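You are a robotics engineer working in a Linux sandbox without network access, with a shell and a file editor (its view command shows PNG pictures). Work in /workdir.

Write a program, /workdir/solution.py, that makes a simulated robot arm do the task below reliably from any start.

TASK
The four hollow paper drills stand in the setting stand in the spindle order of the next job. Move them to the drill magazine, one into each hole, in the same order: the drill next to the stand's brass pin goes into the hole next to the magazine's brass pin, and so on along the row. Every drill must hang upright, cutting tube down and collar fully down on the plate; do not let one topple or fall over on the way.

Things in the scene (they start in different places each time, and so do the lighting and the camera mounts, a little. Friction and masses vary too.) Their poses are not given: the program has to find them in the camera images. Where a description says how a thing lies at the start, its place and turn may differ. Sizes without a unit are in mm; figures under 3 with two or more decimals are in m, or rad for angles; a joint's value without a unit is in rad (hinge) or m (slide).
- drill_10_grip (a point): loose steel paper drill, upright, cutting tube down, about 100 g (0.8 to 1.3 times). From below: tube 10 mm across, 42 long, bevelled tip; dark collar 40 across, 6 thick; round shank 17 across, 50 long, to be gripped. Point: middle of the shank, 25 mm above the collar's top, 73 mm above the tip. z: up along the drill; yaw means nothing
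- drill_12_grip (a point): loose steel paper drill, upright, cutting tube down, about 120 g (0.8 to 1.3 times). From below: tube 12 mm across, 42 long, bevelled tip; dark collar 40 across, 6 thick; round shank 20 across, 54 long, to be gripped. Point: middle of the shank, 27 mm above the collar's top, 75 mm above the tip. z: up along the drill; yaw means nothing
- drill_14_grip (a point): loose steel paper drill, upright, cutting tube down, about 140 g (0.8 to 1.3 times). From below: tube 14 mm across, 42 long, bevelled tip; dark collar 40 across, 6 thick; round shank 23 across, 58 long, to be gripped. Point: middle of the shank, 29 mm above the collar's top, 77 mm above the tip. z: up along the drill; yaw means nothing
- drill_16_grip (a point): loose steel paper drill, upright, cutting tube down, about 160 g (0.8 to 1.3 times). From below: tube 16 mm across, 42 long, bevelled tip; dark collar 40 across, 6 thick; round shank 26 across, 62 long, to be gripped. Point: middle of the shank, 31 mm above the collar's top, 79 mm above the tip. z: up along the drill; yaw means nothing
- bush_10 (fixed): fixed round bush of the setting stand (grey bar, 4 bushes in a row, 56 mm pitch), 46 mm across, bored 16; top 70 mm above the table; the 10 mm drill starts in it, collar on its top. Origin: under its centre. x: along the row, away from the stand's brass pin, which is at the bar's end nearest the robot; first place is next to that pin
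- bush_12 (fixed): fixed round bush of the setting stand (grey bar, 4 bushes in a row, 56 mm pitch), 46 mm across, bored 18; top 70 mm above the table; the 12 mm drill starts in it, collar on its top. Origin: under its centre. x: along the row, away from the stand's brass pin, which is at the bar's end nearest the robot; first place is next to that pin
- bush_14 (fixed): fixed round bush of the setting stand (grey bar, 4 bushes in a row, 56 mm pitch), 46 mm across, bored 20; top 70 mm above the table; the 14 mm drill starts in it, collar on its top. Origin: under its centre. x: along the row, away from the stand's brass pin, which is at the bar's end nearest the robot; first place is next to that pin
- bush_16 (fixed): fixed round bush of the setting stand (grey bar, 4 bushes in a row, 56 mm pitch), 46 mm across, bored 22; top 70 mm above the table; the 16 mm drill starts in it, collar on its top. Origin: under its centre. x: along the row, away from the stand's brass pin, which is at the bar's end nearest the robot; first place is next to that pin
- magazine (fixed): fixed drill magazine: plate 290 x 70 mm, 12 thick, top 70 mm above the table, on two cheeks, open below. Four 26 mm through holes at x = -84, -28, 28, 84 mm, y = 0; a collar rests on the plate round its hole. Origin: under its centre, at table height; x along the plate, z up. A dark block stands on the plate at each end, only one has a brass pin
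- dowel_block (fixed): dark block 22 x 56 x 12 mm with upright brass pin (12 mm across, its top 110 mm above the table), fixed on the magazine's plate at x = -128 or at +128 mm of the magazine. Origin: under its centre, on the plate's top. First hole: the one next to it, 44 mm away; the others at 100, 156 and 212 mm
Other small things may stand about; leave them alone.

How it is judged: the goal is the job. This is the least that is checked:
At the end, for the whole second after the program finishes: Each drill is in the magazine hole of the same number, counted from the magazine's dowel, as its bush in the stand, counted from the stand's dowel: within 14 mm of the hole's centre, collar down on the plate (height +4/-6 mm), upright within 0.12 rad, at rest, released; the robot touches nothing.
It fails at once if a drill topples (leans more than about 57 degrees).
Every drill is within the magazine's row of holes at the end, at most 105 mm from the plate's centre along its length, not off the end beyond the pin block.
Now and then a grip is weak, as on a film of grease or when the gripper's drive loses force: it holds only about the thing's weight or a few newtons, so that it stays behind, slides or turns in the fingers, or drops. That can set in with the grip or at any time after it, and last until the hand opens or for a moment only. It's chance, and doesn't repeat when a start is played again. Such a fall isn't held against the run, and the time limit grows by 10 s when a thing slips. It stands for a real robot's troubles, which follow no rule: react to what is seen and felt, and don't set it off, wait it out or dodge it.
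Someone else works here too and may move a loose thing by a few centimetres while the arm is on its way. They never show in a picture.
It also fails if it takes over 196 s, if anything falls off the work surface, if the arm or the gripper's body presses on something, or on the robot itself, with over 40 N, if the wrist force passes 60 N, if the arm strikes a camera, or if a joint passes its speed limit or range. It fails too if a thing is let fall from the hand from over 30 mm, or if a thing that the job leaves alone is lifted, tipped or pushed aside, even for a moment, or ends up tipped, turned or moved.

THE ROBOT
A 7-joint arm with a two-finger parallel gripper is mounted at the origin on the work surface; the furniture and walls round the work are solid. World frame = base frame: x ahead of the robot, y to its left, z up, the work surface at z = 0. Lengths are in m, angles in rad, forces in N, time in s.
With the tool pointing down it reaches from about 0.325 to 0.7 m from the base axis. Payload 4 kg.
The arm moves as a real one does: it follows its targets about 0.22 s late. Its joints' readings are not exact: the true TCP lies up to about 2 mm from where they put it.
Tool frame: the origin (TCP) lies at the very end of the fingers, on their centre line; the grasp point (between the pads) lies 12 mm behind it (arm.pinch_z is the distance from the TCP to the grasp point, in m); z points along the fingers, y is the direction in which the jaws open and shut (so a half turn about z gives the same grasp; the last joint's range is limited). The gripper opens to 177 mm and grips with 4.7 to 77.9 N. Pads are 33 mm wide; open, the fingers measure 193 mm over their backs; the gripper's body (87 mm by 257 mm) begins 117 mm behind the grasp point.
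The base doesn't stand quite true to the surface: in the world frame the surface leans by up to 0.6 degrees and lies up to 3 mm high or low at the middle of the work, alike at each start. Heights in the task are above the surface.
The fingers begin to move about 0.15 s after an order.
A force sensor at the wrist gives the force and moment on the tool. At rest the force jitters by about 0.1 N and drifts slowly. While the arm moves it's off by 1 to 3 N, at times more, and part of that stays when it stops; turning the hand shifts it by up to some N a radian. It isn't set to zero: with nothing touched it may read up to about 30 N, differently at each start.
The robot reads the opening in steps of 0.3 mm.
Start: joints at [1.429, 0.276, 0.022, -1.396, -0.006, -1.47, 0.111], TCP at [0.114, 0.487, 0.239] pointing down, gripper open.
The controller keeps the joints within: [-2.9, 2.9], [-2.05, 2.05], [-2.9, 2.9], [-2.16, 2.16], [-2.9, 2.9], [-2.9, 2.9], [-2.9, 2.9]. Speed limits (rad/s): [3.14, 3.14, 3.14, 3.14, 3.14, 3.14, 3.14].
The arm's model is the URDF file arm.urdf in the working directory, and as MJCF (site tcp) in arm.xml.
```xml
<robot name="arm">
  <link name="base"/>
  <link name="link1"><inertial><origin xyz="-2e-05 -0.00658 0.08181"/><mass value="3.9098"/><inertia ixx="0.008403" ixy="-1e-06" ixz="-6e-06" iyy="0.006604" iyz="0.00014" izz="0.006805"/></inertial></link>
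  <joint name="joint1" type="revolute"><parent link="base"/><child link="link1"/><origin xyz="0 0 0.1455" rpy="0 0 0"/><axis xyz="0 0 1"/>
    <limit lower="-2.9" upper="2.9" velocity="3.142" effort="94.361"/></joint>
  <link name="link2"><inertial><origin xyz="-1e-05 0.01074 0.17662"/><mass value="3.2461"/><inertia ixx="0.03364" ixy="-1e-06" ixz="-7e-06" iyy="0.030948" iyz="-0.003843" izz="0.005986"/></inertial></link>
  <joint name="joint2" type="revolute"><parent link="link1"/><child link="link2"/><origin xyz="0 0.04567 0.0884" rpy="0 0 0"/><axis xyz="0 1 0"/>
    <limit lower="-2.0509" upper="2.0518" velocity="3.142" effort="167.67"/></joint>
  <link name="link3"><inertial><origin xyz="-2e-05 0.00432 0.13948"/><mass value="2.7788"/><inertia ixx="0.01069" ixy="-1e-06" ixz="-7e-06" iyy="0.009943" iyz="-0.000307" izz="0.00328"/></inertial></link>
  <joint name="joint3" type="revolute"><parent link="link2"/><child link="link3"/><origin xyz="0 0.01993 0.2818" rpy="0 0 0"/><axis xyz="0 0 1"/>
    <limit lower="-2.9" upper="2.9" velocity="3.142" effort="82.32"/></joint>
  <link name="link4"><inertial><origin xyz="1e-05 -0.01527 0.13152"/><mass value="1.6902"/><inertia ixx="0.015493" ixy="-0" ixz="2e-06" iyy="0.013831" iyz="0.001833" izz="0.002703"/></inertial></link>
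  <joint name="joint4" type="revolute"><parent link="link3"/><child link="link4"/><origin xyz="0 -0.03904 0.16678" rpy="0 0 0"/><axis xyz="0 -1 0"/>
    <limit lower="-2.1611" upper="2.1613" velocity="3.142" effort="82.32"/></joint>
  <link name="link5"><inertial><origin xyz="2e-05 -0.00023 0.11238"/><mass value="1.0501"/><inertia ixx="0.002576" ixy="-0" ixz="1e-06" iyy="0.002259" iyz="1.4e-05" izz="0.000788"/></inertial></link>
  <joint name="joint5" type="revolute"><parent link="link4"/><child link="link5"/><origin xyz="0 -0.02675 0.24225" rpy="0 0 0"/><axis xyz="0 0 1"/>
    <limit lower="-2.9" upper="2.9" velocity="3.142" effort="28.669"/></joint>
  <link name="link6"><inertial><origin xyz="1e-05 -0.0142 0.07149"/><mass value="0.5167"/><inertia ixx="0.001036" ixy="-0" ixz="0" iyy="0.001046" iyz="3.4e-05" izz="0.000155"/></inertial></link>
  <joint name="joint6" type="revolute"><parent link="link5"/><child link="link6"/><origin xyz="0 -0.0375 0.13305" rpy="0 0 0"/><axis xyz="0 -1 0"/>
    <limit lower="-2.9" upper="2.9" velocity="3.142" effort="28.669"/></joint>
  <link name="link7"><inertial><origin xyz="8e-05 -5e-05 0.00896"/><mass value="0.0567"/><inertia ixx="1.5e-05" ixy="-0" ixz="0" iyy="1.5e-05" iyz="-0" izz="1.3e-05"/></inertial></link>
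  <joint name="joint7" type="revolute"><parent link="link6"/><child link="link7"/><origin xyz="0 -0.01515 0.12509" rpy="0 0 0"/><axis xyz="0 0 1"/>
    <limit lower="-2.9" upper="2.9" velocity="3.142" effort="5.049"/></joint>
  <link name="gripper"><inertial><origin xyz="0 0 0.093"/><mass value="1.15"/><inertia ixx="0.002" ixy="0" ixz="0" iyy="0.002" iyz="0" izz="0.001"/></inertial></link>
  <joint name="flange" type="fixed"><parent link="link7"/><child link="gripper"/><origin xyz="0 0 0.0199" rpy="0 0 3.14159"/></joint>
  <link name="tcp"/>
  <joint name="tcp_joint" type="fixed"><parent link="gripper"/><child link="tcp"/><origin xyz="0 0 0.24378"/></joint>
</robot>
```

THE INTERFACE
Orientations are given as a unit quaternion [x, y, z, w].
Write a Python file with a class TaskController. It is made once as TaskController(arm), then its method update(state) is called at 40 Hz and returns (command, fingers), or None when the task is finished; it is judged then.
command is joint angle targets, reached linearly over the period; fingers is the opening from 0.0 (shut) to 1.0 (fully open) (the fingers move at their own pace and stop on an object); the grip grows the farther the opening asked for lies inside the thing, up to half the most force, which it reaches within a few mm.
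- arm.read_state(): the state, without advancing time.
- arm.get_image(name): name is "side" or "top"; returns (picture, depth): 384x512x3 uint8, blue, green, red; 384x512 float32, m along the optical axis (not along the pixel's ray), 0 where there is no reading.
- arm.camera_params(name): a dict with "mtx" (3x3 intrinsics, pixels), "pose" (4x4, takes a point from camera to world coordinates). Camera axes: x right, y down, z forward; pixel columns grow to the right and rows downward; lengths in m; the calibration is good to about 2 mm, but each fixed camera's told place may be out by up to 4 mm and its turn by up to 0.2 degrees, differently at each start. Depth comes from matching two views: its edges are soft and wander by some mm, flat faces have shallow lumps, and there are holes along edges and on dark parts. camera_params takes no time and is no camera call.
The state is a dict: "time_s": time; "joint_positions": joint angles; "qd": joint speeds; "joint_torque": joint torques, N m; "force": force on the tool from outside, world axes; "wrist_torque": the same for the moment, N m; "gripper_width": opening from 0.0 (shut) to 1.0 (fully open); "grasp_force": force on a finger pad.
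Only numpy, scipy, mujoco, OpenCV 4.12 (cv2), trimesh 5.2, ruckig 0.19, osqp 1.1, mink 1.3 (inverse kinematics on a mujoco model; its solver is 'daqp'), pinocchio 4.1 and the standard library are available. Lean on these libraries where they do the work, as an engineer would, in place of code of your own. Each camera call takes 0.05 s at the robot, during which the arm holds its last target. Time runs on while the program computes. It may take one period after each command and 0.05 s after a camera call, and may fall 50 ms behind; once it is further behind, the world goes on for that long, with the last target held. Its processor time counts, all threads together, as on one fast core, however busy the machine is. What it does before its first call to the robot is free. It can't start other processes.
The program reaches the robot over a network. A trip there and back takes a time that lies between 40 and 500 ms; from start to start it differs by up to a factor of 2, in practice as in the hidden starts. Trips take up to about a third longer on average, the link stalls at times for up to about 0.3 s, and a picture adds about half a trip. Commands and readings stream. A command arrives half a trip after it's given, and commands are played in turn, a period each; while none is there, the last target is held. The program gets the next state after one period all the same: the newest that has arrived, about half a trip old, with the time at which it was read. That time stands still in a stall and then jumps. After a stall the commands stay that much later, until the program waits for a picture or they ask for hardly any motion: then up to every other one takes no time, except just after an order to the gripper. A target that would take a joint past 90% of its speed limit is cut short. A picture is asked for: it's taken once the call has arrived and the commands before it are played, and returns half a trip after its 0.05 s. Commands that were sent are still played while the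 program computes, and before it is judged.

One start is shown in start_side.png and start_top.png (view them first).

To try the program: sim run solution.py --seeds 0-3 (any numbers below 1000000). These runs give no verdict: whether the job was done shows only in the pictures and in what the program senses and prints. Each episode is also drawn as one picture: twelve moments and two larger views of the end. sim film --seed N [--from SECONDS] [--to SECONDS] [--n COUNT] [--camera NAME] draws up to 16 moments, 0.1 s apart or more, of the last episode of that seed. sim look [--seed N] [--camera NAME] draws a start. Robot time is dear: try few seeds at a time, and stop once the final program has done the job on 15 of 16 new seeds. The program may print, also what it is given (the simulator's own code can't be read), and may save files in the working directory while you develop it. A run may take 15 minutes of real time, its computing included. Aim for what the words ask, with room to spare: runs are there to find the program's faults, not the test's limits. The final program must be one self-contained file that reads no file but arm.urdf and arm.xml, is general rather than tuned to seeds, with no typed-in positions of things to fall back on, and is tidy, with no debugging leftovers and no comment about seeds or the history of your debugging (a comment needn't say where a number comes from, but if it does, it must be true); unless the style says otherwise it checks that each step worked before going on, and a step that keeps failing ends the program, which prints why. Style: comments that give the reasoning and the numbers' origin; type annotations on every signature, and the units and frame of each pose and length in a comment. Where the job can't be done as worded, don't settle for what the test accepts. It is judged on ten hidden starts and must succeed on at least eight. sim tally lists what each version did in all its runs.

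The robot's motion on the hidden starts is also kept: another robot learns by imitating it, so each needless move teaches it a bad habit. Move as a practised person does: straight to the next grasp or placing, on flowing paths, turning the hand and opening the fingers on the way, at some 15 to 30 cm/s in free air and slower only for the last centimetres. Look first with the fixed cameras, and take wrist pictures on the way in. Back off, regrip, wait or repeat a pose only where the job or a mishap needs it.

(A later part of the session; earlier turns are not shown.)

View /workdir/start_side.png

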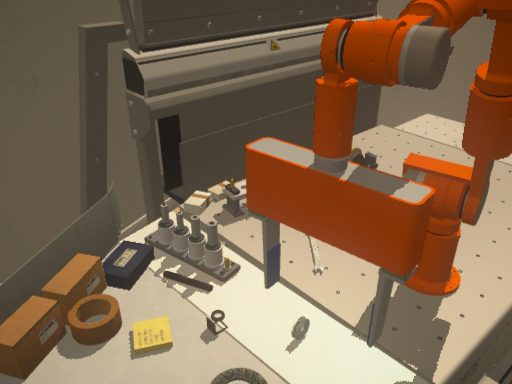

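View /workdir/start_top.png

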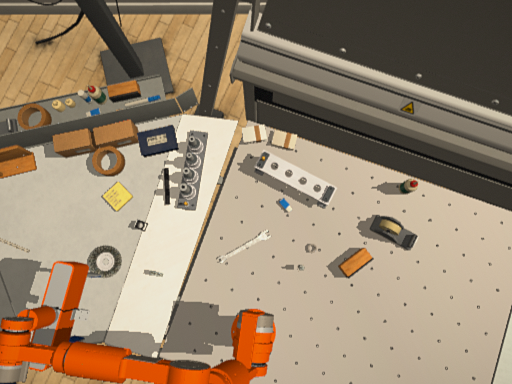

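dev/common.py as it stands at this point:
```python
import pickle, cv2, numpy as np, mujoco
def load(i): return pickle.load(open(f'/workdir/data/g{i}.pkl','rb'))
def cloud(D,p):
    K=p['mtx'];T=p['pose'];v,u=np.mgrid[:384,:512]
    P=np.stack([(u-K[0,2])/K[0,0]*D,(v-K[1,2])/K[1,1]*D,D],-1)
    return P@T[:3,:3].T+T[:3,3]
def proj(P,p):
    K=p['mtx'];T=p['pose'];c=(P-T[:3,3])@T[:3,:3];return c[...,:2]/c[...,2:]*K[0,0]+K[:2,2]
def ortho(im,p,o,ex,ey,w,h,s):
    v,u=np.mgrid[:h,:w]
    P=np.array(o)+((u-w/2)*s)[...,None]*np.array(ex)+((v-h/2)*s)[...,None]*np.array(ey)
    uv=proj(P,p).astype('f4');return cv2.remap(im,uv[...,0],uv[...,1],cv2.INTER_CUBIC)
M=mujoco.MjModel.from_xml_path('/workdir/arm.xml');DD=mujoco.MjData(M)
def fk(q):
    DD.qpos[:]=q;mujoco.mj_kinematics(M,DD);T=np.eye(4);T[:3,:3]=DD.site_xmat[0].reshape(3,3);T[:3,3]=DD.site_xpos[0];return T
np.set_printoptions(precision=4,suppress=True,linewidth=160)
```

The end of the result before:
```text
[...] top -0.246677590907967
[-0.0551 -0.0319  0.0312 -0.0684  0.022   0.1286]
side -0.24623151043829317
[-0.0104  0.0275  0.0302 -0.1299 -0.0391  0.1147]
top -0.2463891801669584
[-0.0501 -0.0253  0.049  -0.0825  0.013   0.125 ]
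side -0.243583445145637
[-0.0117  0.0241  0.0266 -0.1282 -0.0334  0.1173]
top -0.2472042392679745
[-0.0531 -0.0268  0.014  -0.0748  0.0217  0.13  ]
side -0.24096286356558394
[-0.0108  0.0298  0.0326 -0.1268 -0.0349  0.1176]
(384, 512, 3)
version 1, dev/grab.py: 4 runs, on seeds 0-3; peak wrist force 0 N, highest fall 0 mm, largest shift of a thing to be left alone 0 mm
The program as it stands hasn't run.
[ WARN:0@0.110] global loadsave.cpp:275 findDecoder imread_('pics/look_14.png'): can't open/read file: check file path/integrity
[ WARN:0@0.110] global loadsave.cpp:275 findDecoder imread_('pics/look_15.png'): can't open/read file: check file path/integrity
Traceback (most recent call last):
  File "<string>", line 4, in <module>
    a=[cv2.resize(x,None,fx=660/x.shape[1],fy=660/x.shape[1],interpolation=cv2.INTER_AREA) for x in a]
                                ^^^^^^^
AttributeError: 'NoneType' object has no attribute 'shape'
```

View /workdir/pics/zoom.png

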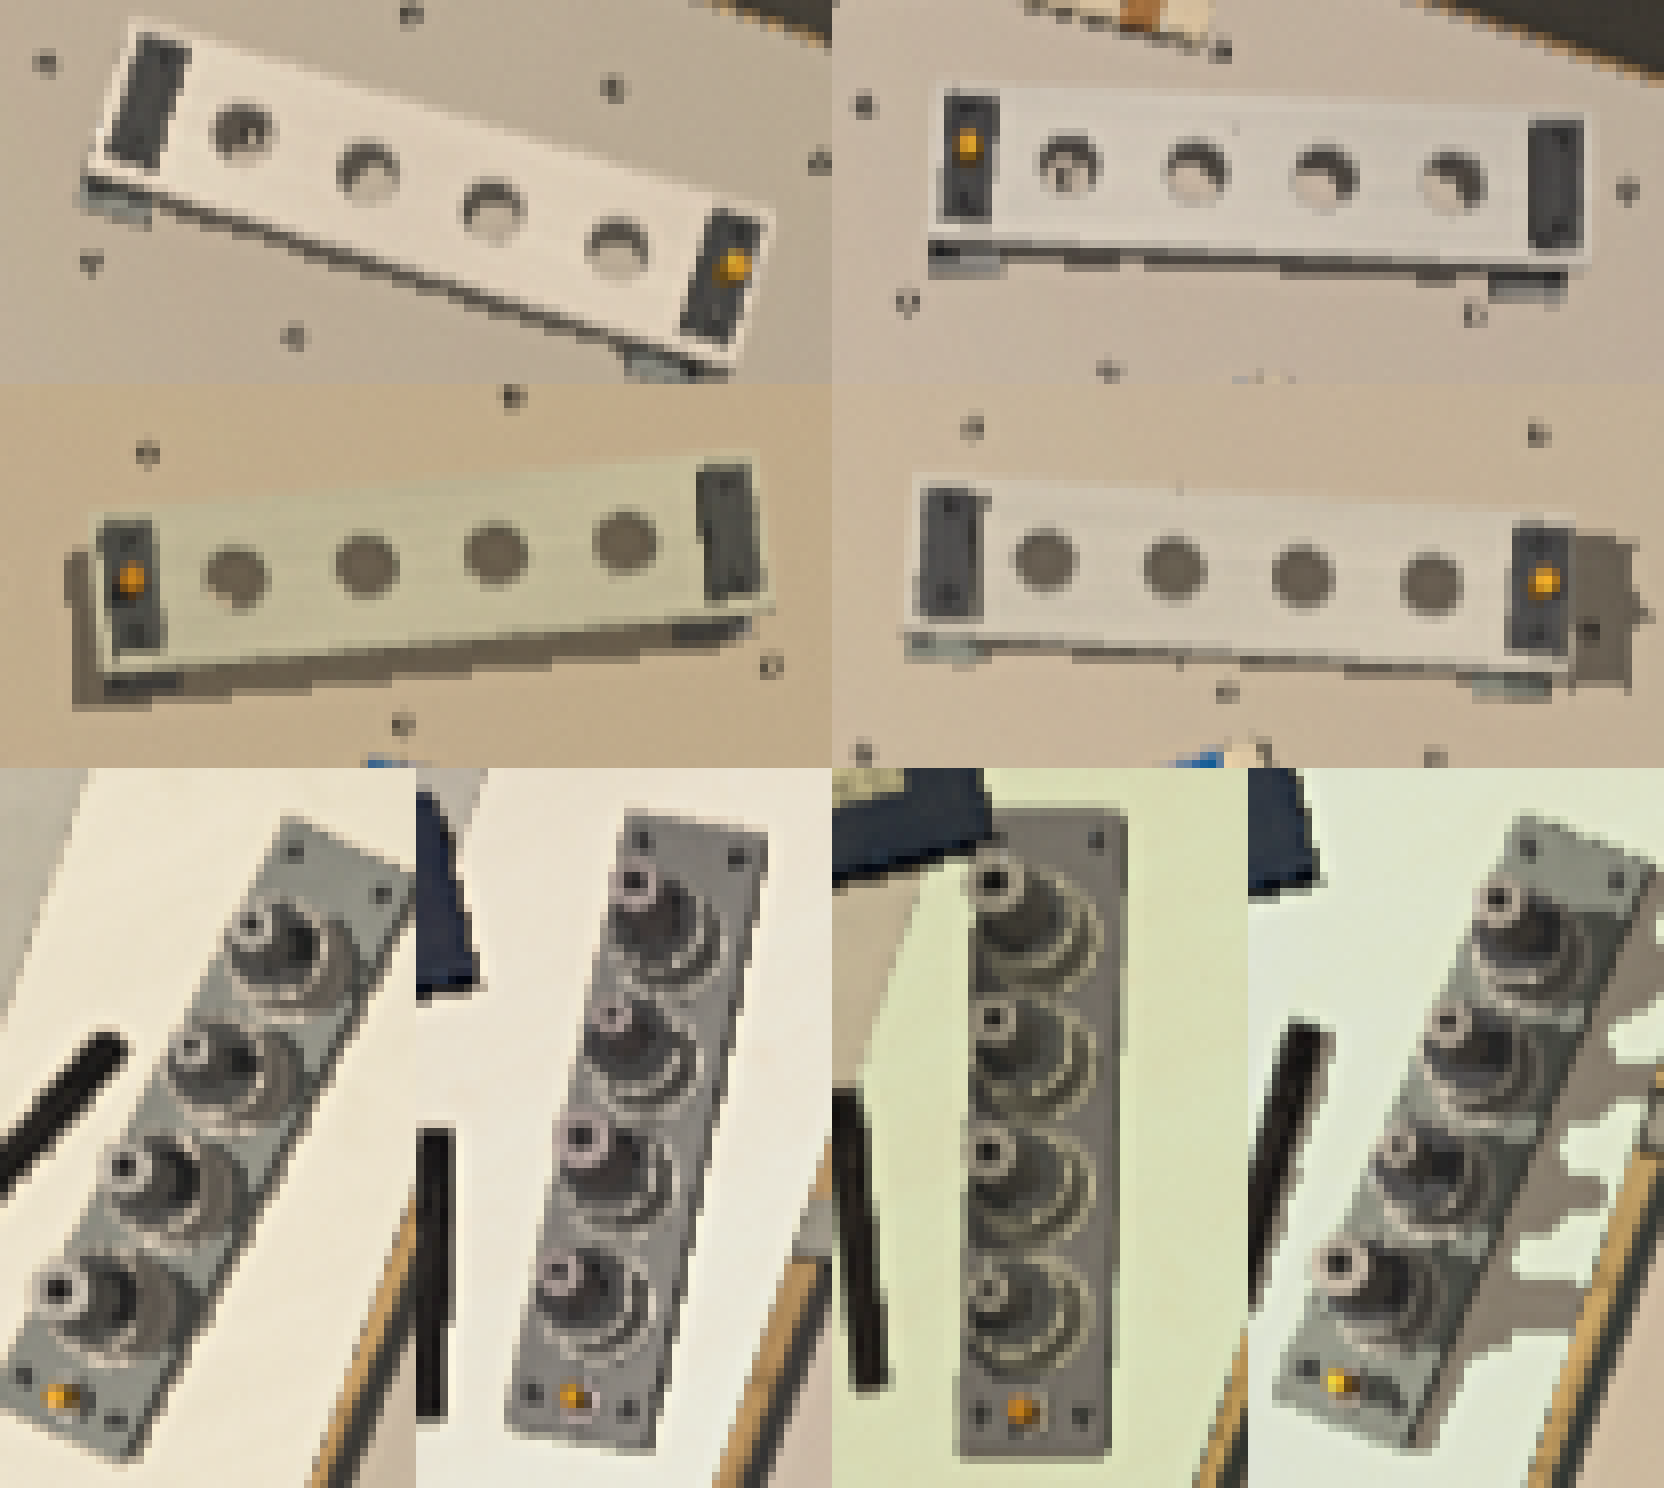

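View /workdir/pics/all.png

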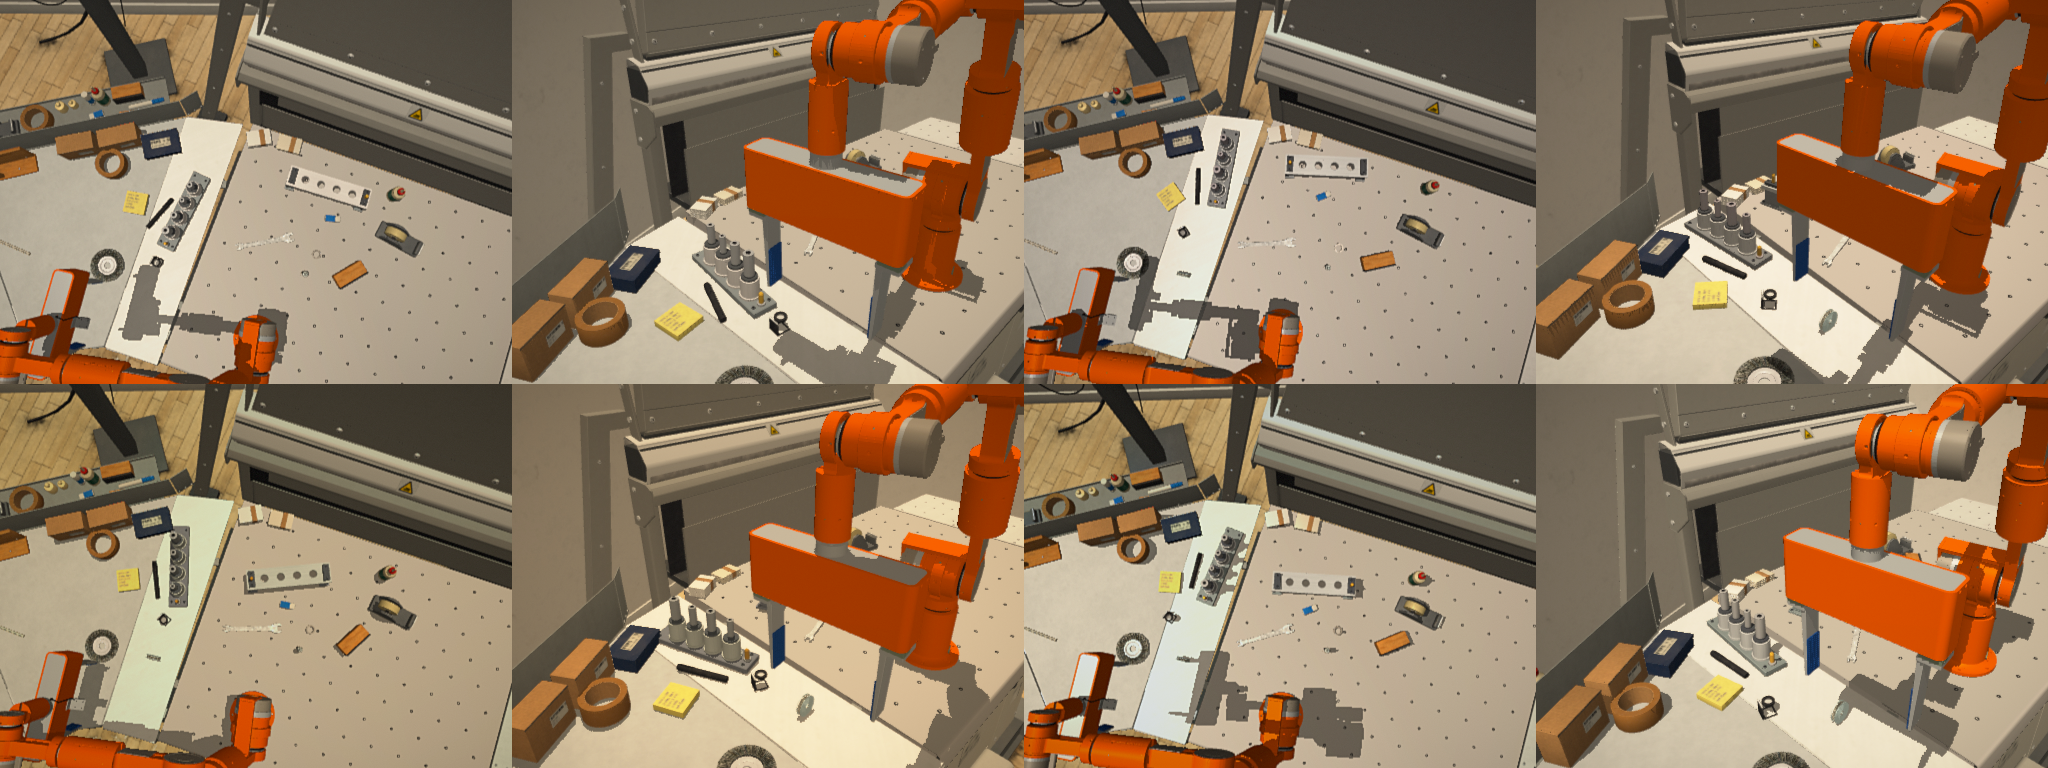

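```bash
cd /workdir; sim look --seed 14; python -c "
import cv2,numpy as np
a=[cv2.imread(f'pics/look_{i}.png') for i in range(4,13)]
cv2.imwrite('pics/all.png',np.vstack([np.hstack(a[i:i+3]) for i in range(0,9,3)]))"
```

View /workdir/pics/all.png

```text
picture: /workdir/pics/look_14.png
```

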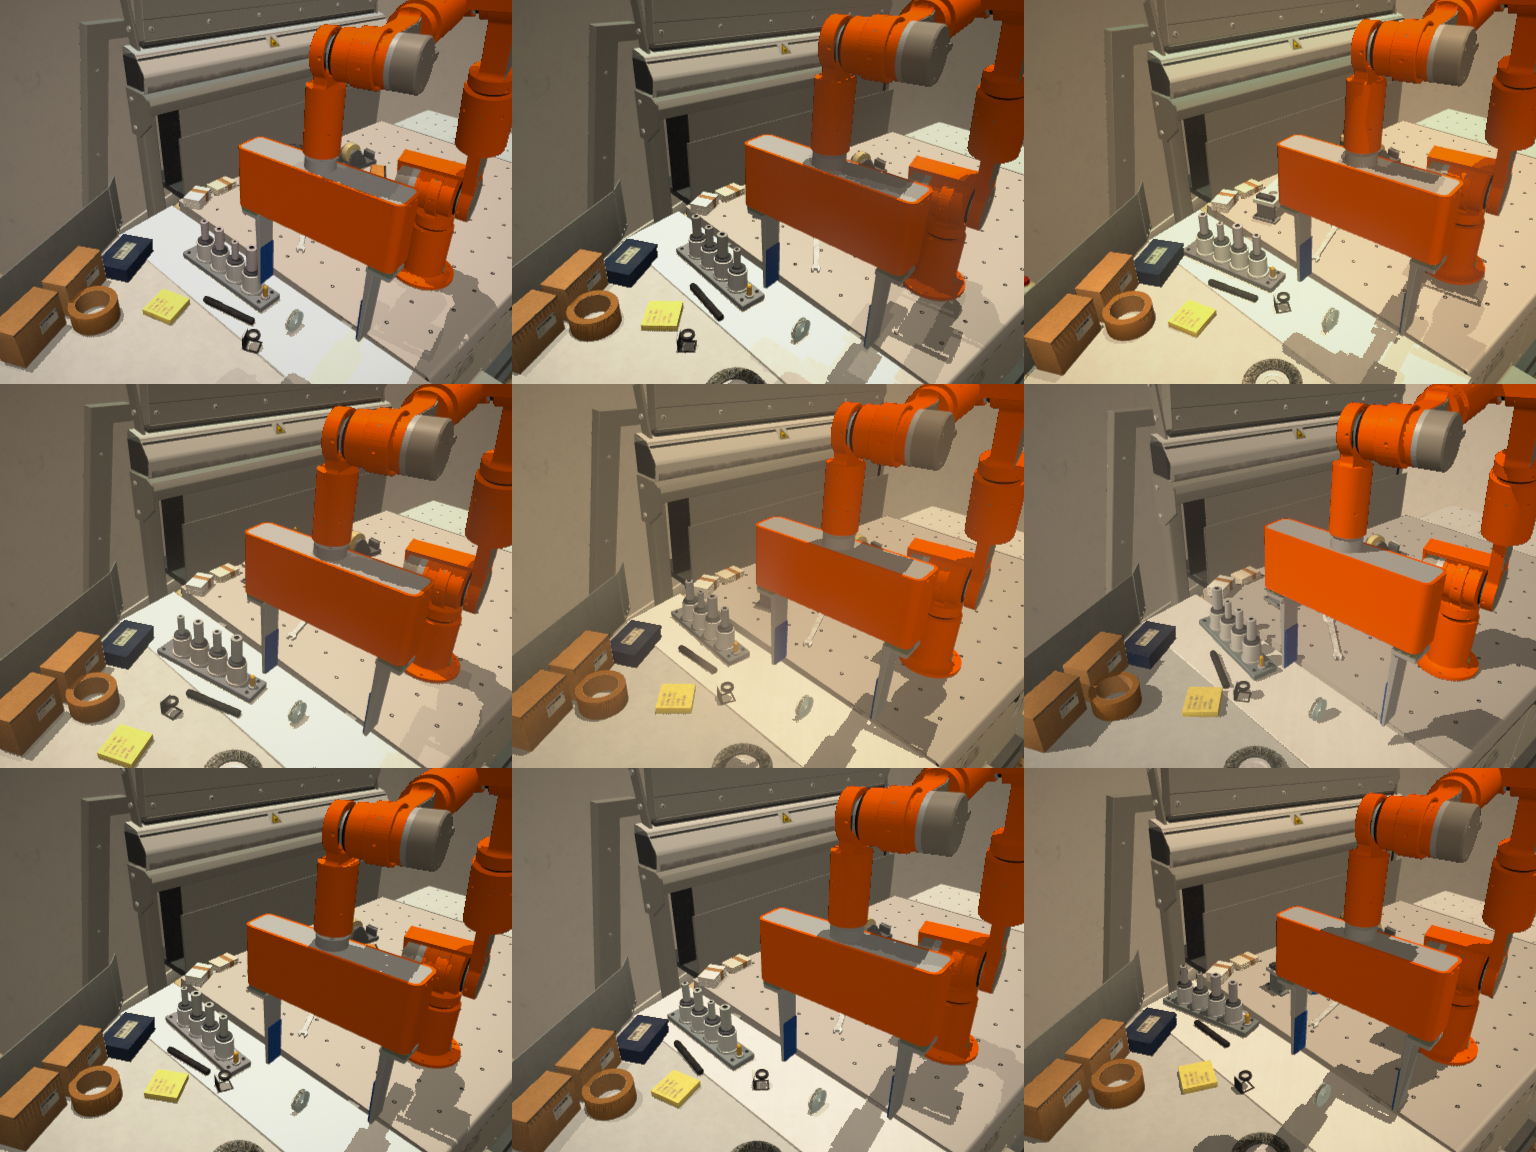

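```bash
cd /workdir; cat > dev/cal.py <<'E'
import numpy as np, pickle, mujoco, mink
class TaskController:
    def __init__(s, arm):
        s.m=mujoco.MjModel.from_xml_path('arm.xml');s.c=mink.Configuration(s.m)
        s.t=mink.FrameTask('tcp','site',1.,.5);s.p=mink.PostureTask(s.m,[0,0,.01,0,.01,0,0]);s.p.set_target(np.zeros(7))
        s.arm=arm;s.st=arm.read_state();s.c.update(s.st['joint_positions']);s.g=s.run();s.log=[];s.f=1.
    def ik(s,x):
        R=mink.SO3.from_z_radians(x[3])@mink.SO3.from_x_radians(np.pi)
        s.t.set_target(mink.SE3.from_rotation_and_translation(R,x[:3]))
        for _ in range(3): s.c.integrate_inplace(mink.solve_ik(s.c,[s.t,s.p],1.,'daqp',1e-6),1.)
        return s.c.q.copy()
    def snap(s):
        d={}
        for n in('top','side'):
            d[n]=[s.arm.get_image(n)];d[n+'_p']=s.arm.camera_params(n)
        d['state']=s.arm.read_state();return d
    def run(s):
        T=s.c.get_transform_frame_to_world('tcp','site').as_matrix()
        x=np.r_[T[:3,3],np.arctan2(T[1,0],T[0,0])];out=[s.snap()]
        for g,f in(([.42,.3,.19,-.3],.25),([.62,.2,.19,-.3],.25),([.5,-.15,.17,-.3],.1),([.4,.05,.13,.3],0)):
            g=np.array(g);s.f=f
            for u in np.linspace(0,1,65): yield s.ik(x+(g-x)*u**3*(10-15*u+6*u*u))
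            for _ in range(20): yield s.ik(g)
            x=g;out.append(s.snap())
        i=0
        while True:
            try: f=open(f'/workdir/data/c{i}.pkl','xb'); break
            except FileExistsError: i+=1
        pickle.dump((out,s.log),f);f.close();print(i)
    def update(s,st):
        q=next(s.g,None)
        if q is None: return None
        s.log.append((st,q,s.f));return q,s.f
E
sim run dev/cal.py --seeds 7-9; cd dev; cat > v4.py <<'E'
from common import *
out,log=pickle.load(open('../data/c0.pkl','rb'))
for i,(st,q,f) in enumerate(log):
    if i%4==0 and i>165: print(i,round(st['time_s'],3),fk(q)[:3,3],fk(st['joint_positions'])[:3,3],st['force'].round(2),f,round(st['gripper_width']*177,1),round(st['grasp_force'],1))
cv2.imwrite('../pics/all.png',np.vstack([np.hstack([d[c][0][0] for d in out[1:]]) for c in('top','side')]))
E
python v4.py
```

View /workdir/pics/all.png

```text
seed 7: ran (14.54 s)
  peaks (forces smoothed over 0.04 s; joint_speed as a share of its limit): {'wrist_N': 1.31, 'joint_speed': 0.32}
  printed:
    1
seed 8: ran (15.73 s)
  peaks (forces smoothed over 0.04 s; joint_speed as a share of its limit): {'wrist_N': 4.07, 'joint_speed': 0.32}
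  printed:
    2
seed 9: ran (14.51 s)
  peaks (forces smoothed over 0.04 s; joint_speed as a share of its limit): {'wrist_N': 1.17, 'joint_speed': 0.32}
  printed:
    0
seed 7 drawn, picture: /workdir/pics/film_7_7.png
seed 8 drawn, picture: /workdir/pics/film_7_8.png
seed 9 drawn, picture: /workdir/pics/film_7_9.png
3 run
168 5.917 [0.62 0.2  0.19] [0.6187 0.2    0.1897] [-2.71 -1.71 -3.4 ] 0.25 44.3 0.0
172 6.967 [0.62   0.1999 0.19  ] [0.62   0.2001 0.19  ] [-2.39 -1.8  -3.16] 0.1 44.3 0.0
176 7.05 [0.6191 0.1975 0.1899] [0.62 0.2  0.19] [-2.48 -1.73 -3.  ] 0.1 44.3 0.0
180 7.15 [0.6164 0.1896 0.1894] [0.62 0.2  0.19] [-2.57 -1.97 -3.39] 0.1 44.3 0.0
184 7.275 [0.6112 0.1743 0.1885] [0.62 0.2  0.19] [-2.4  -1.75 -3.07] 0.1 44.3 0.0
188 7.367 [0.6033 0.1513 0.1872] [0.62 0.2  0.19] [-2.62 -2.1  -3.43] 0.1 44.1 0.0
192 7.458 [0.5929 0.1211 0.1855] [0.6201 0.1997 0.19  ] [-2.57 -1.33 -3.06] 0.1 31.9 0.0
196 7.567 [0.5806 0.0851 0.1834] [0.6189 0.1964 0.1881] [-2.58 -0.71 -3.54] 0.1 19.5 0.0
200 7.675 [0.567  0.0455 0.1812] [0.6158 0.1875 0.1871] [-2.59 -1.23 -2.89] 0.1 17.8 0.0
204 7.775 [0.553  0.0045 0.1788] [0.6111 0.1735 0.1869] [-2.69 -0.66 -2.96] 0.1 17.8 0.0
208 7.85 [ 0.5394 -0.0351  0.1766] [0.6062 0.1582 0.1863] [-1.33 -0.09 -4.73] 0.1 17.6 0.0
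212 7.958 [ 0.5271 -0.0711  0.1745] [0.5969 0.1291 0.1851] [-1.64 -0.29 -2.92] 0.1 17.6 0.0
216 8.067 [ 0.5167 -0.1013  0.1728] [0.5853 0.0928 0.1835] [-0.55 -0.86 -2.57] 0.1 17.6 0.0
220 8.167 [ 0.5088 -0.1243  0.1715] [0.5729 0.0551 0.1817] [-2.36 -1.98 -2.94] 0.1 17.6 0.0
224 8.275 [ 0.5036 -0.1396  0.1706] [0.5586 0.0124 0.1795] [-1.52 -2.89 -3.32] 0.1 17.6 0.0
228 8.367 [ 0.5009 -0.1475  0.1701] [ 0.5464 -0.0232  0.1775] [-2.49 -2.37 -3.62] 0.1 17.6 0.0
232 8.475 [ 0.5    -0.1499  0.17  ] [ 0.5327 -0.0638  0.1753] [-3.18 -3.25 -2.27] 0.1 17.6 0.0
236 8.567 [ 0.5  -0.15  0.17] [ 0.5218 -0.0919  0.1737] [-3.02 -2.34 -2.89] 0.1 17.6 0.0
240 8.675 [ 0.5  -0.15  0.17] [ 0.5118 -0.1178  0.1721] [-2.43 -1.74 -3.59] 0.1 17.6 0.0
244 8.775 [ 0.5  -0.15  0.17] [ 0.5055 -0.1345  0.171 ] [-2.57 -2.12 -2.93] 0.1 17.6 0.0
248 8.867 [ 0.5  -0.15  0.17] [ 0.5023 -0.1434  0.1704] [-2.1  -2.61 -3.9 ] 0.1 17.6 0.0
252 8.975 [ 0.5  -0.15  0.17] [ 0.5006 -0.1481  0.1702] [-2.42 -1.86 -3.59] 0.1 17.6 0.0
256 10.017 [ 0.5  -0.15  0.17] [ 0.5001 -0.15    0.17  ] [-2.48 -1.71 -3.27] 0 17.6 0.0
260 10.117 [ 0.4996 -0.1492  0.1698] [ 0.5    -0.1501  0.17  ] [-2.54 -1.81 -3.  ] 0 17.6 0.0
264 10.225 [ 0.4978 -0.1455  0.1691] [ 0.5    -0.1501  0.17  ] [-2.64 -1.8  -3.11] 0 17.6 0.0
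268 10.317 [ 0.494  -0.1379  0.1676] [ 0.5    -0.1501  0.17  ] [-2.55 -1.71 -3.02] 0 17.6 0.0
272 10.425 [ 0.4879 -0.1259  0.1652] [ 0.5    -0.1501  0.17  ] [-2.63 -1.68 -3.22] 0 17.6 0.0
276 10.517 [ 0.4798 -0.1096  0.1619] [ 0.4999 -0.1501  0.1699] [-2.47 -1.92 -3.27] 0 7.0 0.0
280 10.625 [ 0.4699 -0.0897  0.1579] [ 0.4993 -0.1498  0.1695] [-2.14 -1.99 -3.5 ] 0 0.8 0.0
284 10.725 [ 0.4587 -0.0675  0.1535] [ 0.4965 -0.1475  0.1687] [-2.2  -3.95 -3.6 ] 0 0.5 0.0
288 10.817 [ 0.4471 -0.0441  0.1488] [ 0.4935 -0.1392  0.1674] [-1.81 -1.66 -3.54] 0 0.5 0.0
292 10.925 [ 0.4356 -0.0212  0.1442] [ 0.4881 -0.1271  0.1653] [-1.38 -2.77 -3.05] 0 0.5 0.0
296 11.008 [0.425 0.    0.14 ] [ 0.4825 -0.115   0.163 ] [-1.9  -2.31 -3.67] 0 0.5 0.0
300 11.125 [0.4159 0.0182 0.1364] [ 0.4725 -0.0938  0.1591] [-2.87 -2.02 -1.9 ] 0 0.5 0.0
304 11.225 [0.4088 0.0325 0.1335] [ 0.4624 -0.0728  0.155 ] [-1.54 -2.22 -4.52] 0 0.5 0.0
308 11.325 [0.4039 0.0423 0.1315] [ 0.4515 -0.0503  0.1507] [-1.95 -2.83 -3.29] 0 0.5 0.0
312 11.425 [0.4011 0.0478 0.1304] [ 0.4404 -0.0272  0.1464] [-2.59 -2.82 -3.71] 0 0.5 0.0
316 11.508 [0.4001 0.0498 0.13  ] [ 0.4317 -0.0087  0.1429] [-2.39 -3.13 -2.59] 0 0.5 0.0
320 11.625 [0.4  0.05 0.13] [0.4205 0.0129 0.1386] [-4.07 -2.83 -4.58] 0 0.5 0.0
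324 11.725 [0.4  0.05 0.13] [0.4127 0.0277 0.1355] [-2.98 -1.24 -4.57] 0 0.5 0.0
328 11.817 [0.4  0.05 0.13] [0.4074 0.0377 0.1335] [-3.05 -1.16 -3.08] 0 0.5 0.0
332 11.908 [0.4  0.05 0.13] [0.4038 0.0441 0.1319] [-2.82 -1.65 -2.7 ] 0 0.5 0.0
336 12.025 [0.4  0.05 0.13] [0.4015 0.0482 0.1308] [-2.21 -2.01 -2.92] 0 0.5 0.0
```

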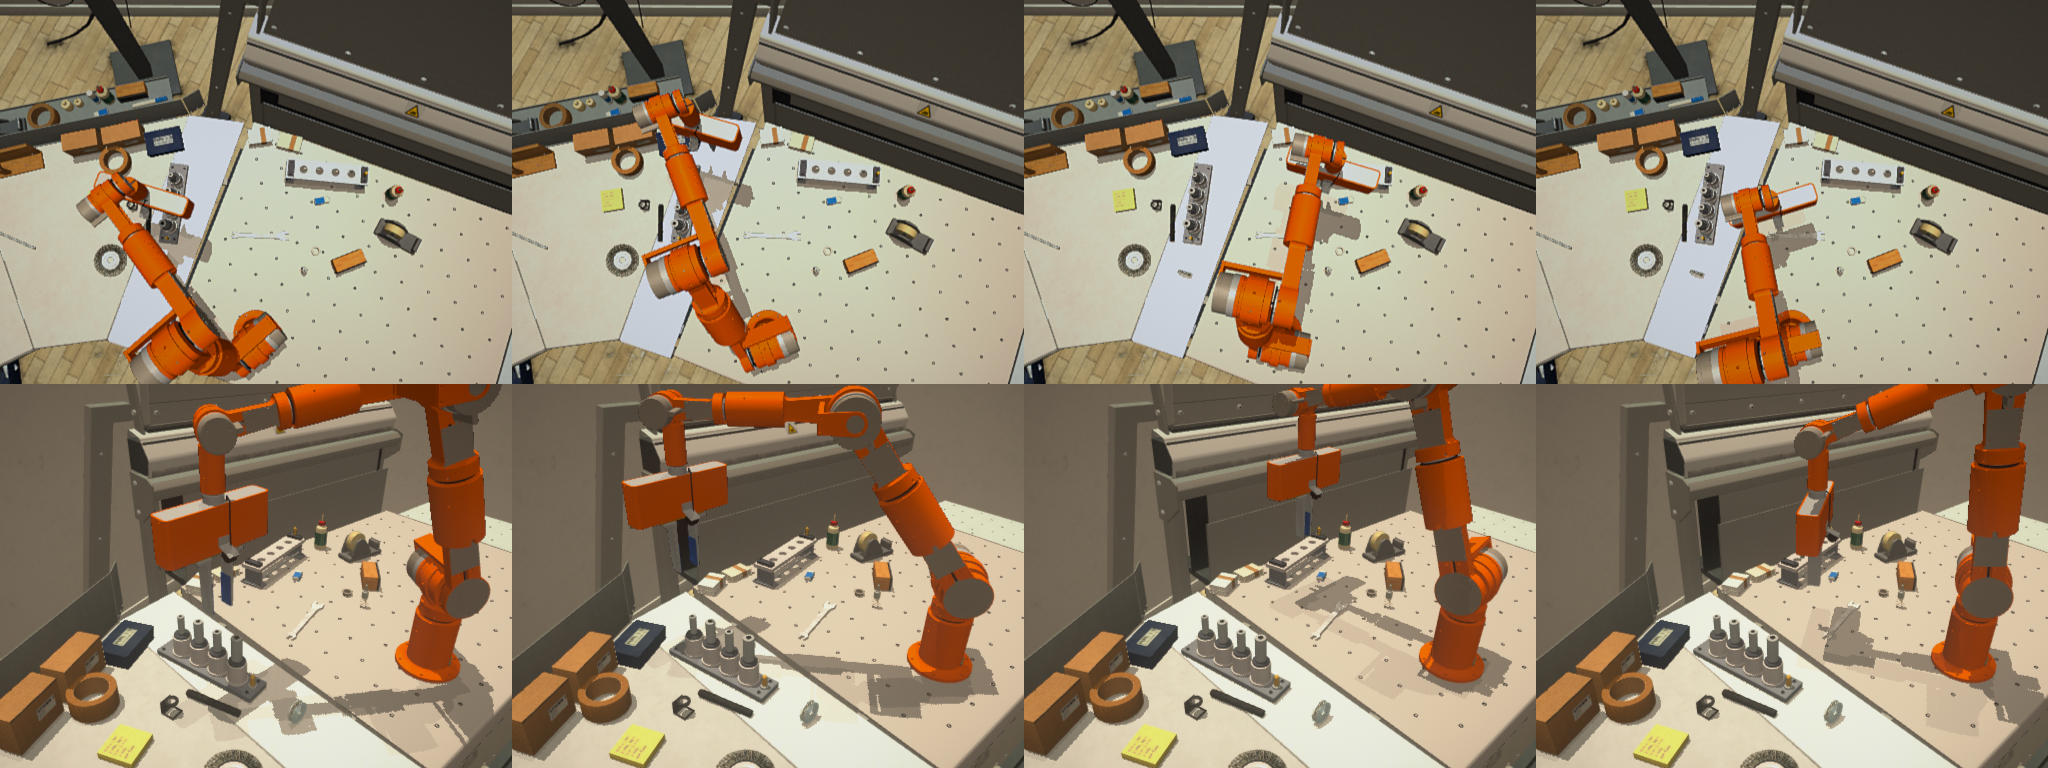

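```bash
cd /workdir/dev; cat > lidfit.py <<'E'
from common import *
import sys
from scipy.ndimage import map_coordinates
from scipy.optimize import least_squares
from scipy.spatial.transform import Rotation as Ro
runs=[pickle.load(open(f'../data/c{i}.pkl','rb'))[0] for i in range(3)]+[[load(i)] for i in range(4)]
def lid(g):
    a,b,z=g;P=[];N=[]
    for s in(-1,1):
        for y in np.r_[-.108:-.04:.008,.044:.11:.008]: P.append((s*a,y,z));N.append((s,0,0))
        for x in np.linspace(-.014,.014,8): P.append((x,s*b,z));N.append((0,s,0))
    return np.array(P),np.array(N,float)
def cam(p,e,k):
    T=p['pose'].copy();T[:3,:3]=Ro.from_rotvec(e[3:]).as_matrix()@T[:3,:3];T[:3,3]+=e[:3];K=p['mtx'].copy();K[0,0]*=1+k[0];K[1,1]=K[0,0];K[:2,2]+=k[1:3]
    return dict(pose=T,mtx=K)
def unpack(x): return x[:3],x[3:10],x[10:16].reshape(2,3),x[16:].reshape(-1,2,6)
x=np.r_[.0245,.1245,-.2438,np.zeros(13+12*len(runs))];x0=x.copy()
sq,sk=float(sys.argv[1]),float(sys.argv[2])
sig=np.r_[1,1,1,[sq]*7,[.01*sk,2*sk,2*sk]*2,([.0023]*3+[.002]*3)*2*len(runs)]
for it,W in enumerate((6,3,2.5)):
    g,dq,k,E=unpack(x);obs=[]
    for r,run in enumerate(runs):
      for j,d in enumerate(run):
        T=fk(d['state']['joint_positions']+dq);P,N=lid(g);Pw=P@T[:3,:3].T+T[:3,3];Tw=np.cross(N,[0,0,1])@T[:3,:3].T
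        for c,n in enumerate(('top','side')):
            p=cam(d[n+'_p'],E[r,c],k[c]);uv=proj(Pw,p);t=proj(Pw+.001*Tw,p)-uv;nn=np.c_[t[:,1],-t[:,0]];nn/=np.linalg.norm(nn,axis=1)[:,None]
            nn*=np.sign(((proj(Pw+.001*N@T[:3,:3].T,p)-uv)*nn).sum(1))[:,None]
            s=np.arange(-W-1,W+1.01,.1);S=uv[:,None]+s[None,:,None]*nn[:,None];im=d[n][0][0].astype(float)
            B,R=[map_coordinates(im[...,ch],[S[...,1],S[...,0]],order=1) for ch in(0,2)]
            G=(B[:,:-20]-B[:,20:])*((B[:,20:]<.22*R[:,20:])&(B[:,:-20]>.55*R[:,:-20]));i=G.argmax(1);ok=G.max(1)>25
            off=np.array([np.interp(-(b[a]+b[a+20])/2,-np.minimum.accumulate(b[a:a+21]),s[a:a+21]) for b,a in zip(B,i)])
            obs.append((r,j,c,n,ok,uv+off[:,None]*nn,nn))
    def res(x,parts=False):
        g,dq,k,E=unpack(x);P,_=lid(g);o=[]
        for r,j,c,n,ok,uv,nn in obs:
            d=runs[r][j];T=fk(d['state']['joint_positions']+dq)
            o.append(((proj(P@T[:3,:3].T+T[:3,3],cam(d[n+'_p'],E[r,c],k[c]))-uv)*nn).sum(1)[ok])
        if parts: return o
        o=np.concatenate(o)/.5;o=o/(1+o*o)**.3
        return np.r_[o,(x-x0)/sig]
    so=least_squares(res,x,x_scale=np.minimum(sig,.002),max_nfev=15);x=so.x
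g,dq,k,E=unpack(x);print(so.cost,g,dq,k);print(E.reshape(-1,12)*1000)
_,N=lid(g)
for o,r in list(zip(obs,res(x,True)))[:20]:
    n=N[o[4]];print(o[:4],len(r),[ (round(float(np.median(r[m])),2),int(m.sum())) if (m:=(n==v).all(1)).any() else None for v in([1,0,0],[-1,0,0],[0,1,0],[0,-1,0])])
for r,run in enumerate(runs):
    d=run[0];o=[]
    for c,n in enumerate(('top','side')):
        D=d[n][0][1];P=cloud(D,cam(d[n+'_p'],E[r,c],k[c]))[D>0]
        Q=P[(P[:,0]>.1)&(P[:,0]<.65)&(abs(P[:,1])<.45)&(abs(P[:,2])<.02)]
        for _ in range(5):
            A=np.c_[Q[:,0]-.5,Q[:,1],np.ones(len(Q))];cc=np.linalg.lstsq(A,Q[:,2])[0];rr=Q[:,2]-A@cc;Q=Q[abs(rr)<2.5*rr.std()]
        o.append(cc)
    print(*o)
E
python lidfit.py 1e-6 1e-4; python lidfit.py .003 1
```

```text
172.60195836288193 [ 0.0227  0.1248 -0.2432] [ 0. -0.  0. -0. -0. -0. -0.] [[-0. -0. -0.]
 [ 0. -0.  0.]]
[[-2.8069 -1.5999  1.926  -0.5559  1.4964  1.6689 -1.229   0.9112  2.9984 -2.228  -3.7669 -3.1364]
 [-0.0565 -0.4417  1.2357  0.0951  0.2974 -2.538   0.904  -0.8938 -0.9292  0.8398 -1.2399 -1.4272]
 [ 0.3507 -0.0683  0.2196  0.42   -1.0013  0.3332 -0.8051  3.9739 -2.2865  2.8091 -2.4422  1.1452]
 [-1.9039 -0.2822 -0.8199 -0.4405  1.8934 -0.7364  0.1499 -0.0947  2.0866 -1.6708 -4.2253 -1.9811]
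 [ 0.2448  1.337  -0.0622  1.1912  0.2803 -1.7677  0.5527 -0.6422 -2.4177  0.8867 -1.1382 -1.1135]
 [ 1.0285 -1.8921 -0.3451 -1.4398  0.0626 -2.2334 -0.0972  1.7403 -1.4514  0.1392 -2.752  -1.3992]
 [-1.5478 -0.2549 -1.1432 -0.5673  1.5655 -0.868  -1.6455 -1.865   1.262  -1.2516 -1.7428 -2.2877]]
(0, 0, 0, 'top') 38 [(-0.18, 13), (0.1, 12), (-0.29, 7), (0.07, 6)]
(0, 0, 1, 'side') 43 [(-0.09, 18), (0.16, 11), (0.01, 6), (0.08, 8)]
(0, 1, 0, 'top') 33 [(-0.18, 10), (0.07, 11), (-0.15, 8), (0.2, 4)]
(0, 1, 1, 'side') 29 [(-0.11, 3), (-0.03, 18), None, (0.12, 8)]
(0, 2, 0, 'top') 20 [(-0.9, 1), (-0.1, 11), (0.33, 8), None]
(0, 2, 1, 'side') 26 [None, (0.16, 18), None, (-0.01, 8)]
(0, 3, 0, 'top') 20 [None, (-0.05, 14), (-0.03, 4), (0.05, 2)]
(0, 3, 1, 'side') 28 [(-1.45, 2), (0.02, 18), None, (-0.27, 8)]
(0, 4, 0, 'top') 14 [None, (-0.19, 13), (-0.04, 1), None]
(0, 4, 1, 'side') 35 [(0.26, 9), (0.09, 18), None, (-0.38, 8)]
(1, 0, 0, 'top') 40 [(-0.04, 14), (0.08, 13), (-0.11, 8), (-0.09, 5)]
(1, 0, 1, 'side') 40 [(-0.03, 18), (0.13, 8), (-0.13, 6), (0.02, 8)]
(1, 1, 0, 'top') 35 [(0.01, 7), (0.08, 13), (-0.13, 8), (0.06, 7)]
(1, 1, 1, 'side') 33 [(-0.11, 7), (-0.02, 18), None, (0.03, 8)]
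(1, 2, 0, 'top') 21 [(0.98, 2), (0.03, 11), (0.4, 8), None]
(1, 2, 1, 'side') 26 [None, (0.25, 18), None, (0.01, 8)]
(1, 3, 0, 'top') 30 [(-0.31, 1), (-0.09, 15), (0.03, 7), (0.26, 7)]
(1, 3, 1, 'side') 28 [(-1.99, 2), (-0.0, 18), None, (-0.11, 8)]
(1, 4, 0, 'top') 18 [(-0.77, 1), (0.02, 13), (0.02, 4), None]
(1, 4, 1, 'side') 34 [(0.39, 8), (0.07, 18), None, (-0.23, 8)]
[0.0023 0.0064 0.0018] [ 0.0037  0.0096 -0.0042]
[ 0.0037  0.0088 -0.0015] [ 0.004   0.0087 -0.0015]
[0.002  0.0088 0.0024] [ 0.0064  0.0085 -0.0002]
[ 0.0003  0.0068 -0.0003] [ 0.0067  0.0087 -0.0002]
[0.0007 0.0056 0.0032] [0.0073 0.0066 0.0015]
[0.0028 0.0073 0.0006] [ 0.0067  0.0089 -0.0022]
[0.0016 0.0087 0.0007] [ 0.0077  0.0125 -0.0005]
92.2240250645271 [ 0.0228  0.1246 -0.2426] [ 0.0027 -0.0024 -0.0028 -0.0028  0.0002 -0.0005 -0.0097] [[ 0.0011 -0.321  -0.5835]
 [-0.0002 -0.7078  0.3297]]
[[-2.4348 -1.3362  1.2851 -0.2228  1.0268  2.0942 -0.9011  0.5195  2.9633 -2.0056 -2.0378 -2.7481]
 [ 0.4701 -0.135   0.4566  0.359  -0.0344 -2.3303  1.0157 -1.5119 -1.054   1.2748  0.1472 -0.7851]
 [ 0.6839  0.1289 -0.3601  0.6642 -1.4951  1.0352 -0.5211  3.371  -2.3458  3.2372 -0.98    1.7654]
 [-1.5195 -0.0424 -0.6444 -0.2822  0.8396  0.8986  0.0916 -0.1357  2.5006 -1.2985 -1.9558 -0.5942]
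 [ 0.6827  1.5954  0.0569  1.3725 -0.6807 -0.6198  0.5223 -0.761  -2.1287  1.285   0.851   0.1841]
 [ 1.489  -1.6633 -0.186  -1.2915 -1.0313 -0.7852 -0.1375  1.8103 -0.9736  0.465  -0.3361  0.1785]
 [-1.1184  0.0333 -1.1904 -0.4985  0.6107  0.3043 -1.6653 -1.9172  1.7527 -0.7999  0.762  -0.6518]]
(0, 0, 0, 'top') 40 [(-0.03, 13), (0.04, 13), (-0.23, 7), (-0.04, 7)]
(0, 0, 1, 'side') 44 [(0.02, 18), (-0.06, 11), (0.1, 7), (-0.02, 8)]
(0, 1, 0, 'top') 34 [(-0.12, 10), (-0.07, 11), (-0.01, 8), (0.14, 5)]
(0, 1, 1, 'side') 29 [(-0.19, 3), (0.02, 18), None, (0.1, 8)]
(0, 2, 0, 'top') 20 [(-1.47, 1), (-0.21, 11), (0.11, 8), None]
(0, 2, 1, 'side') 26 [None, (-0.06, 18), None, (0.0, 8)]
(0, 3, 0, 'top') 19 [None, (0.08, 14), (-0.0, 5), None]
(0, 3, 1, 'side') 28 [(-1.29, 2), (0.0, 18), None, (-0.06, 8)]
(0, 4, 0, 'top') 14 [None, (-0.09, 13), (-0.1, 1), None]
(0, 4, 1, 'side') 35 [(-0.02, 9), (0.02, 18), None, (-0.12, 8)]
(1, 0, 0, 'top') 41 [(0.03, 14), (0.01, 13), (-0.18, 8), (-0.1, 6)]
(1, 0, 1, 'side') 37 [(0.01, 18), (-0.03, 5), (0.01, 6), (-0.03, 8)]
(1, 1, 0, 'top') 34 [(0.07, 7), (-0.11, 11), (-0.04, 8), (-0.01, 8)]
(1, 1, 1, 'side') 33 [(-0.19, 7), (-0.01, 18), None, (-0.03, 8)]
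(1, 2, 0, 'top') 21 [(0.1, 2), (-0.1, 11), (0.19, 8), None]
(1, 2, 1, 'side') 25 [None, (-0.03, 18), None, (-0.04, 7)]
(1, 3, 0, 'top') 28 [(-0.13, 1), (-0.01, 15), (-0.01, 6), (0.37, 6)]
(1, 3, 1, 'side') 28 [(-1.95, 2), (0.05, 18), None, (0.05, 8)]
(1, 4, 0, 'top') 17 [(-0.64, 1), (0.09, 13), (-0.07, 3), None]
(1, 4, 1, 'side') 34 [(0.11, 8), (0.03, 18), None, (-0.07, 8)]
[0.0026 0.0068 0.0009] [ 0.0023  0.0092 -0.0045]
[ 0.0039  0.0091 -0.0024] [ 0.003   0.0085 -0.0019]
[0.0023 0.0091 0.0016] [ 0.0053  0.0083 -0.0006]
[ 0.0012  0.007  -0.0002] [ 0.0047  0.0085 -0.0006]
[0.0015 0.0058 0.0032] [0.0056 0.0064 0.0012]
[0.0037 0.0075 0.0007] [ 0.0046  0.0086 -0.0025]
[0.0024 0.0087 0.0006] [ 0.0055  0.0123 -0.001 ]
```

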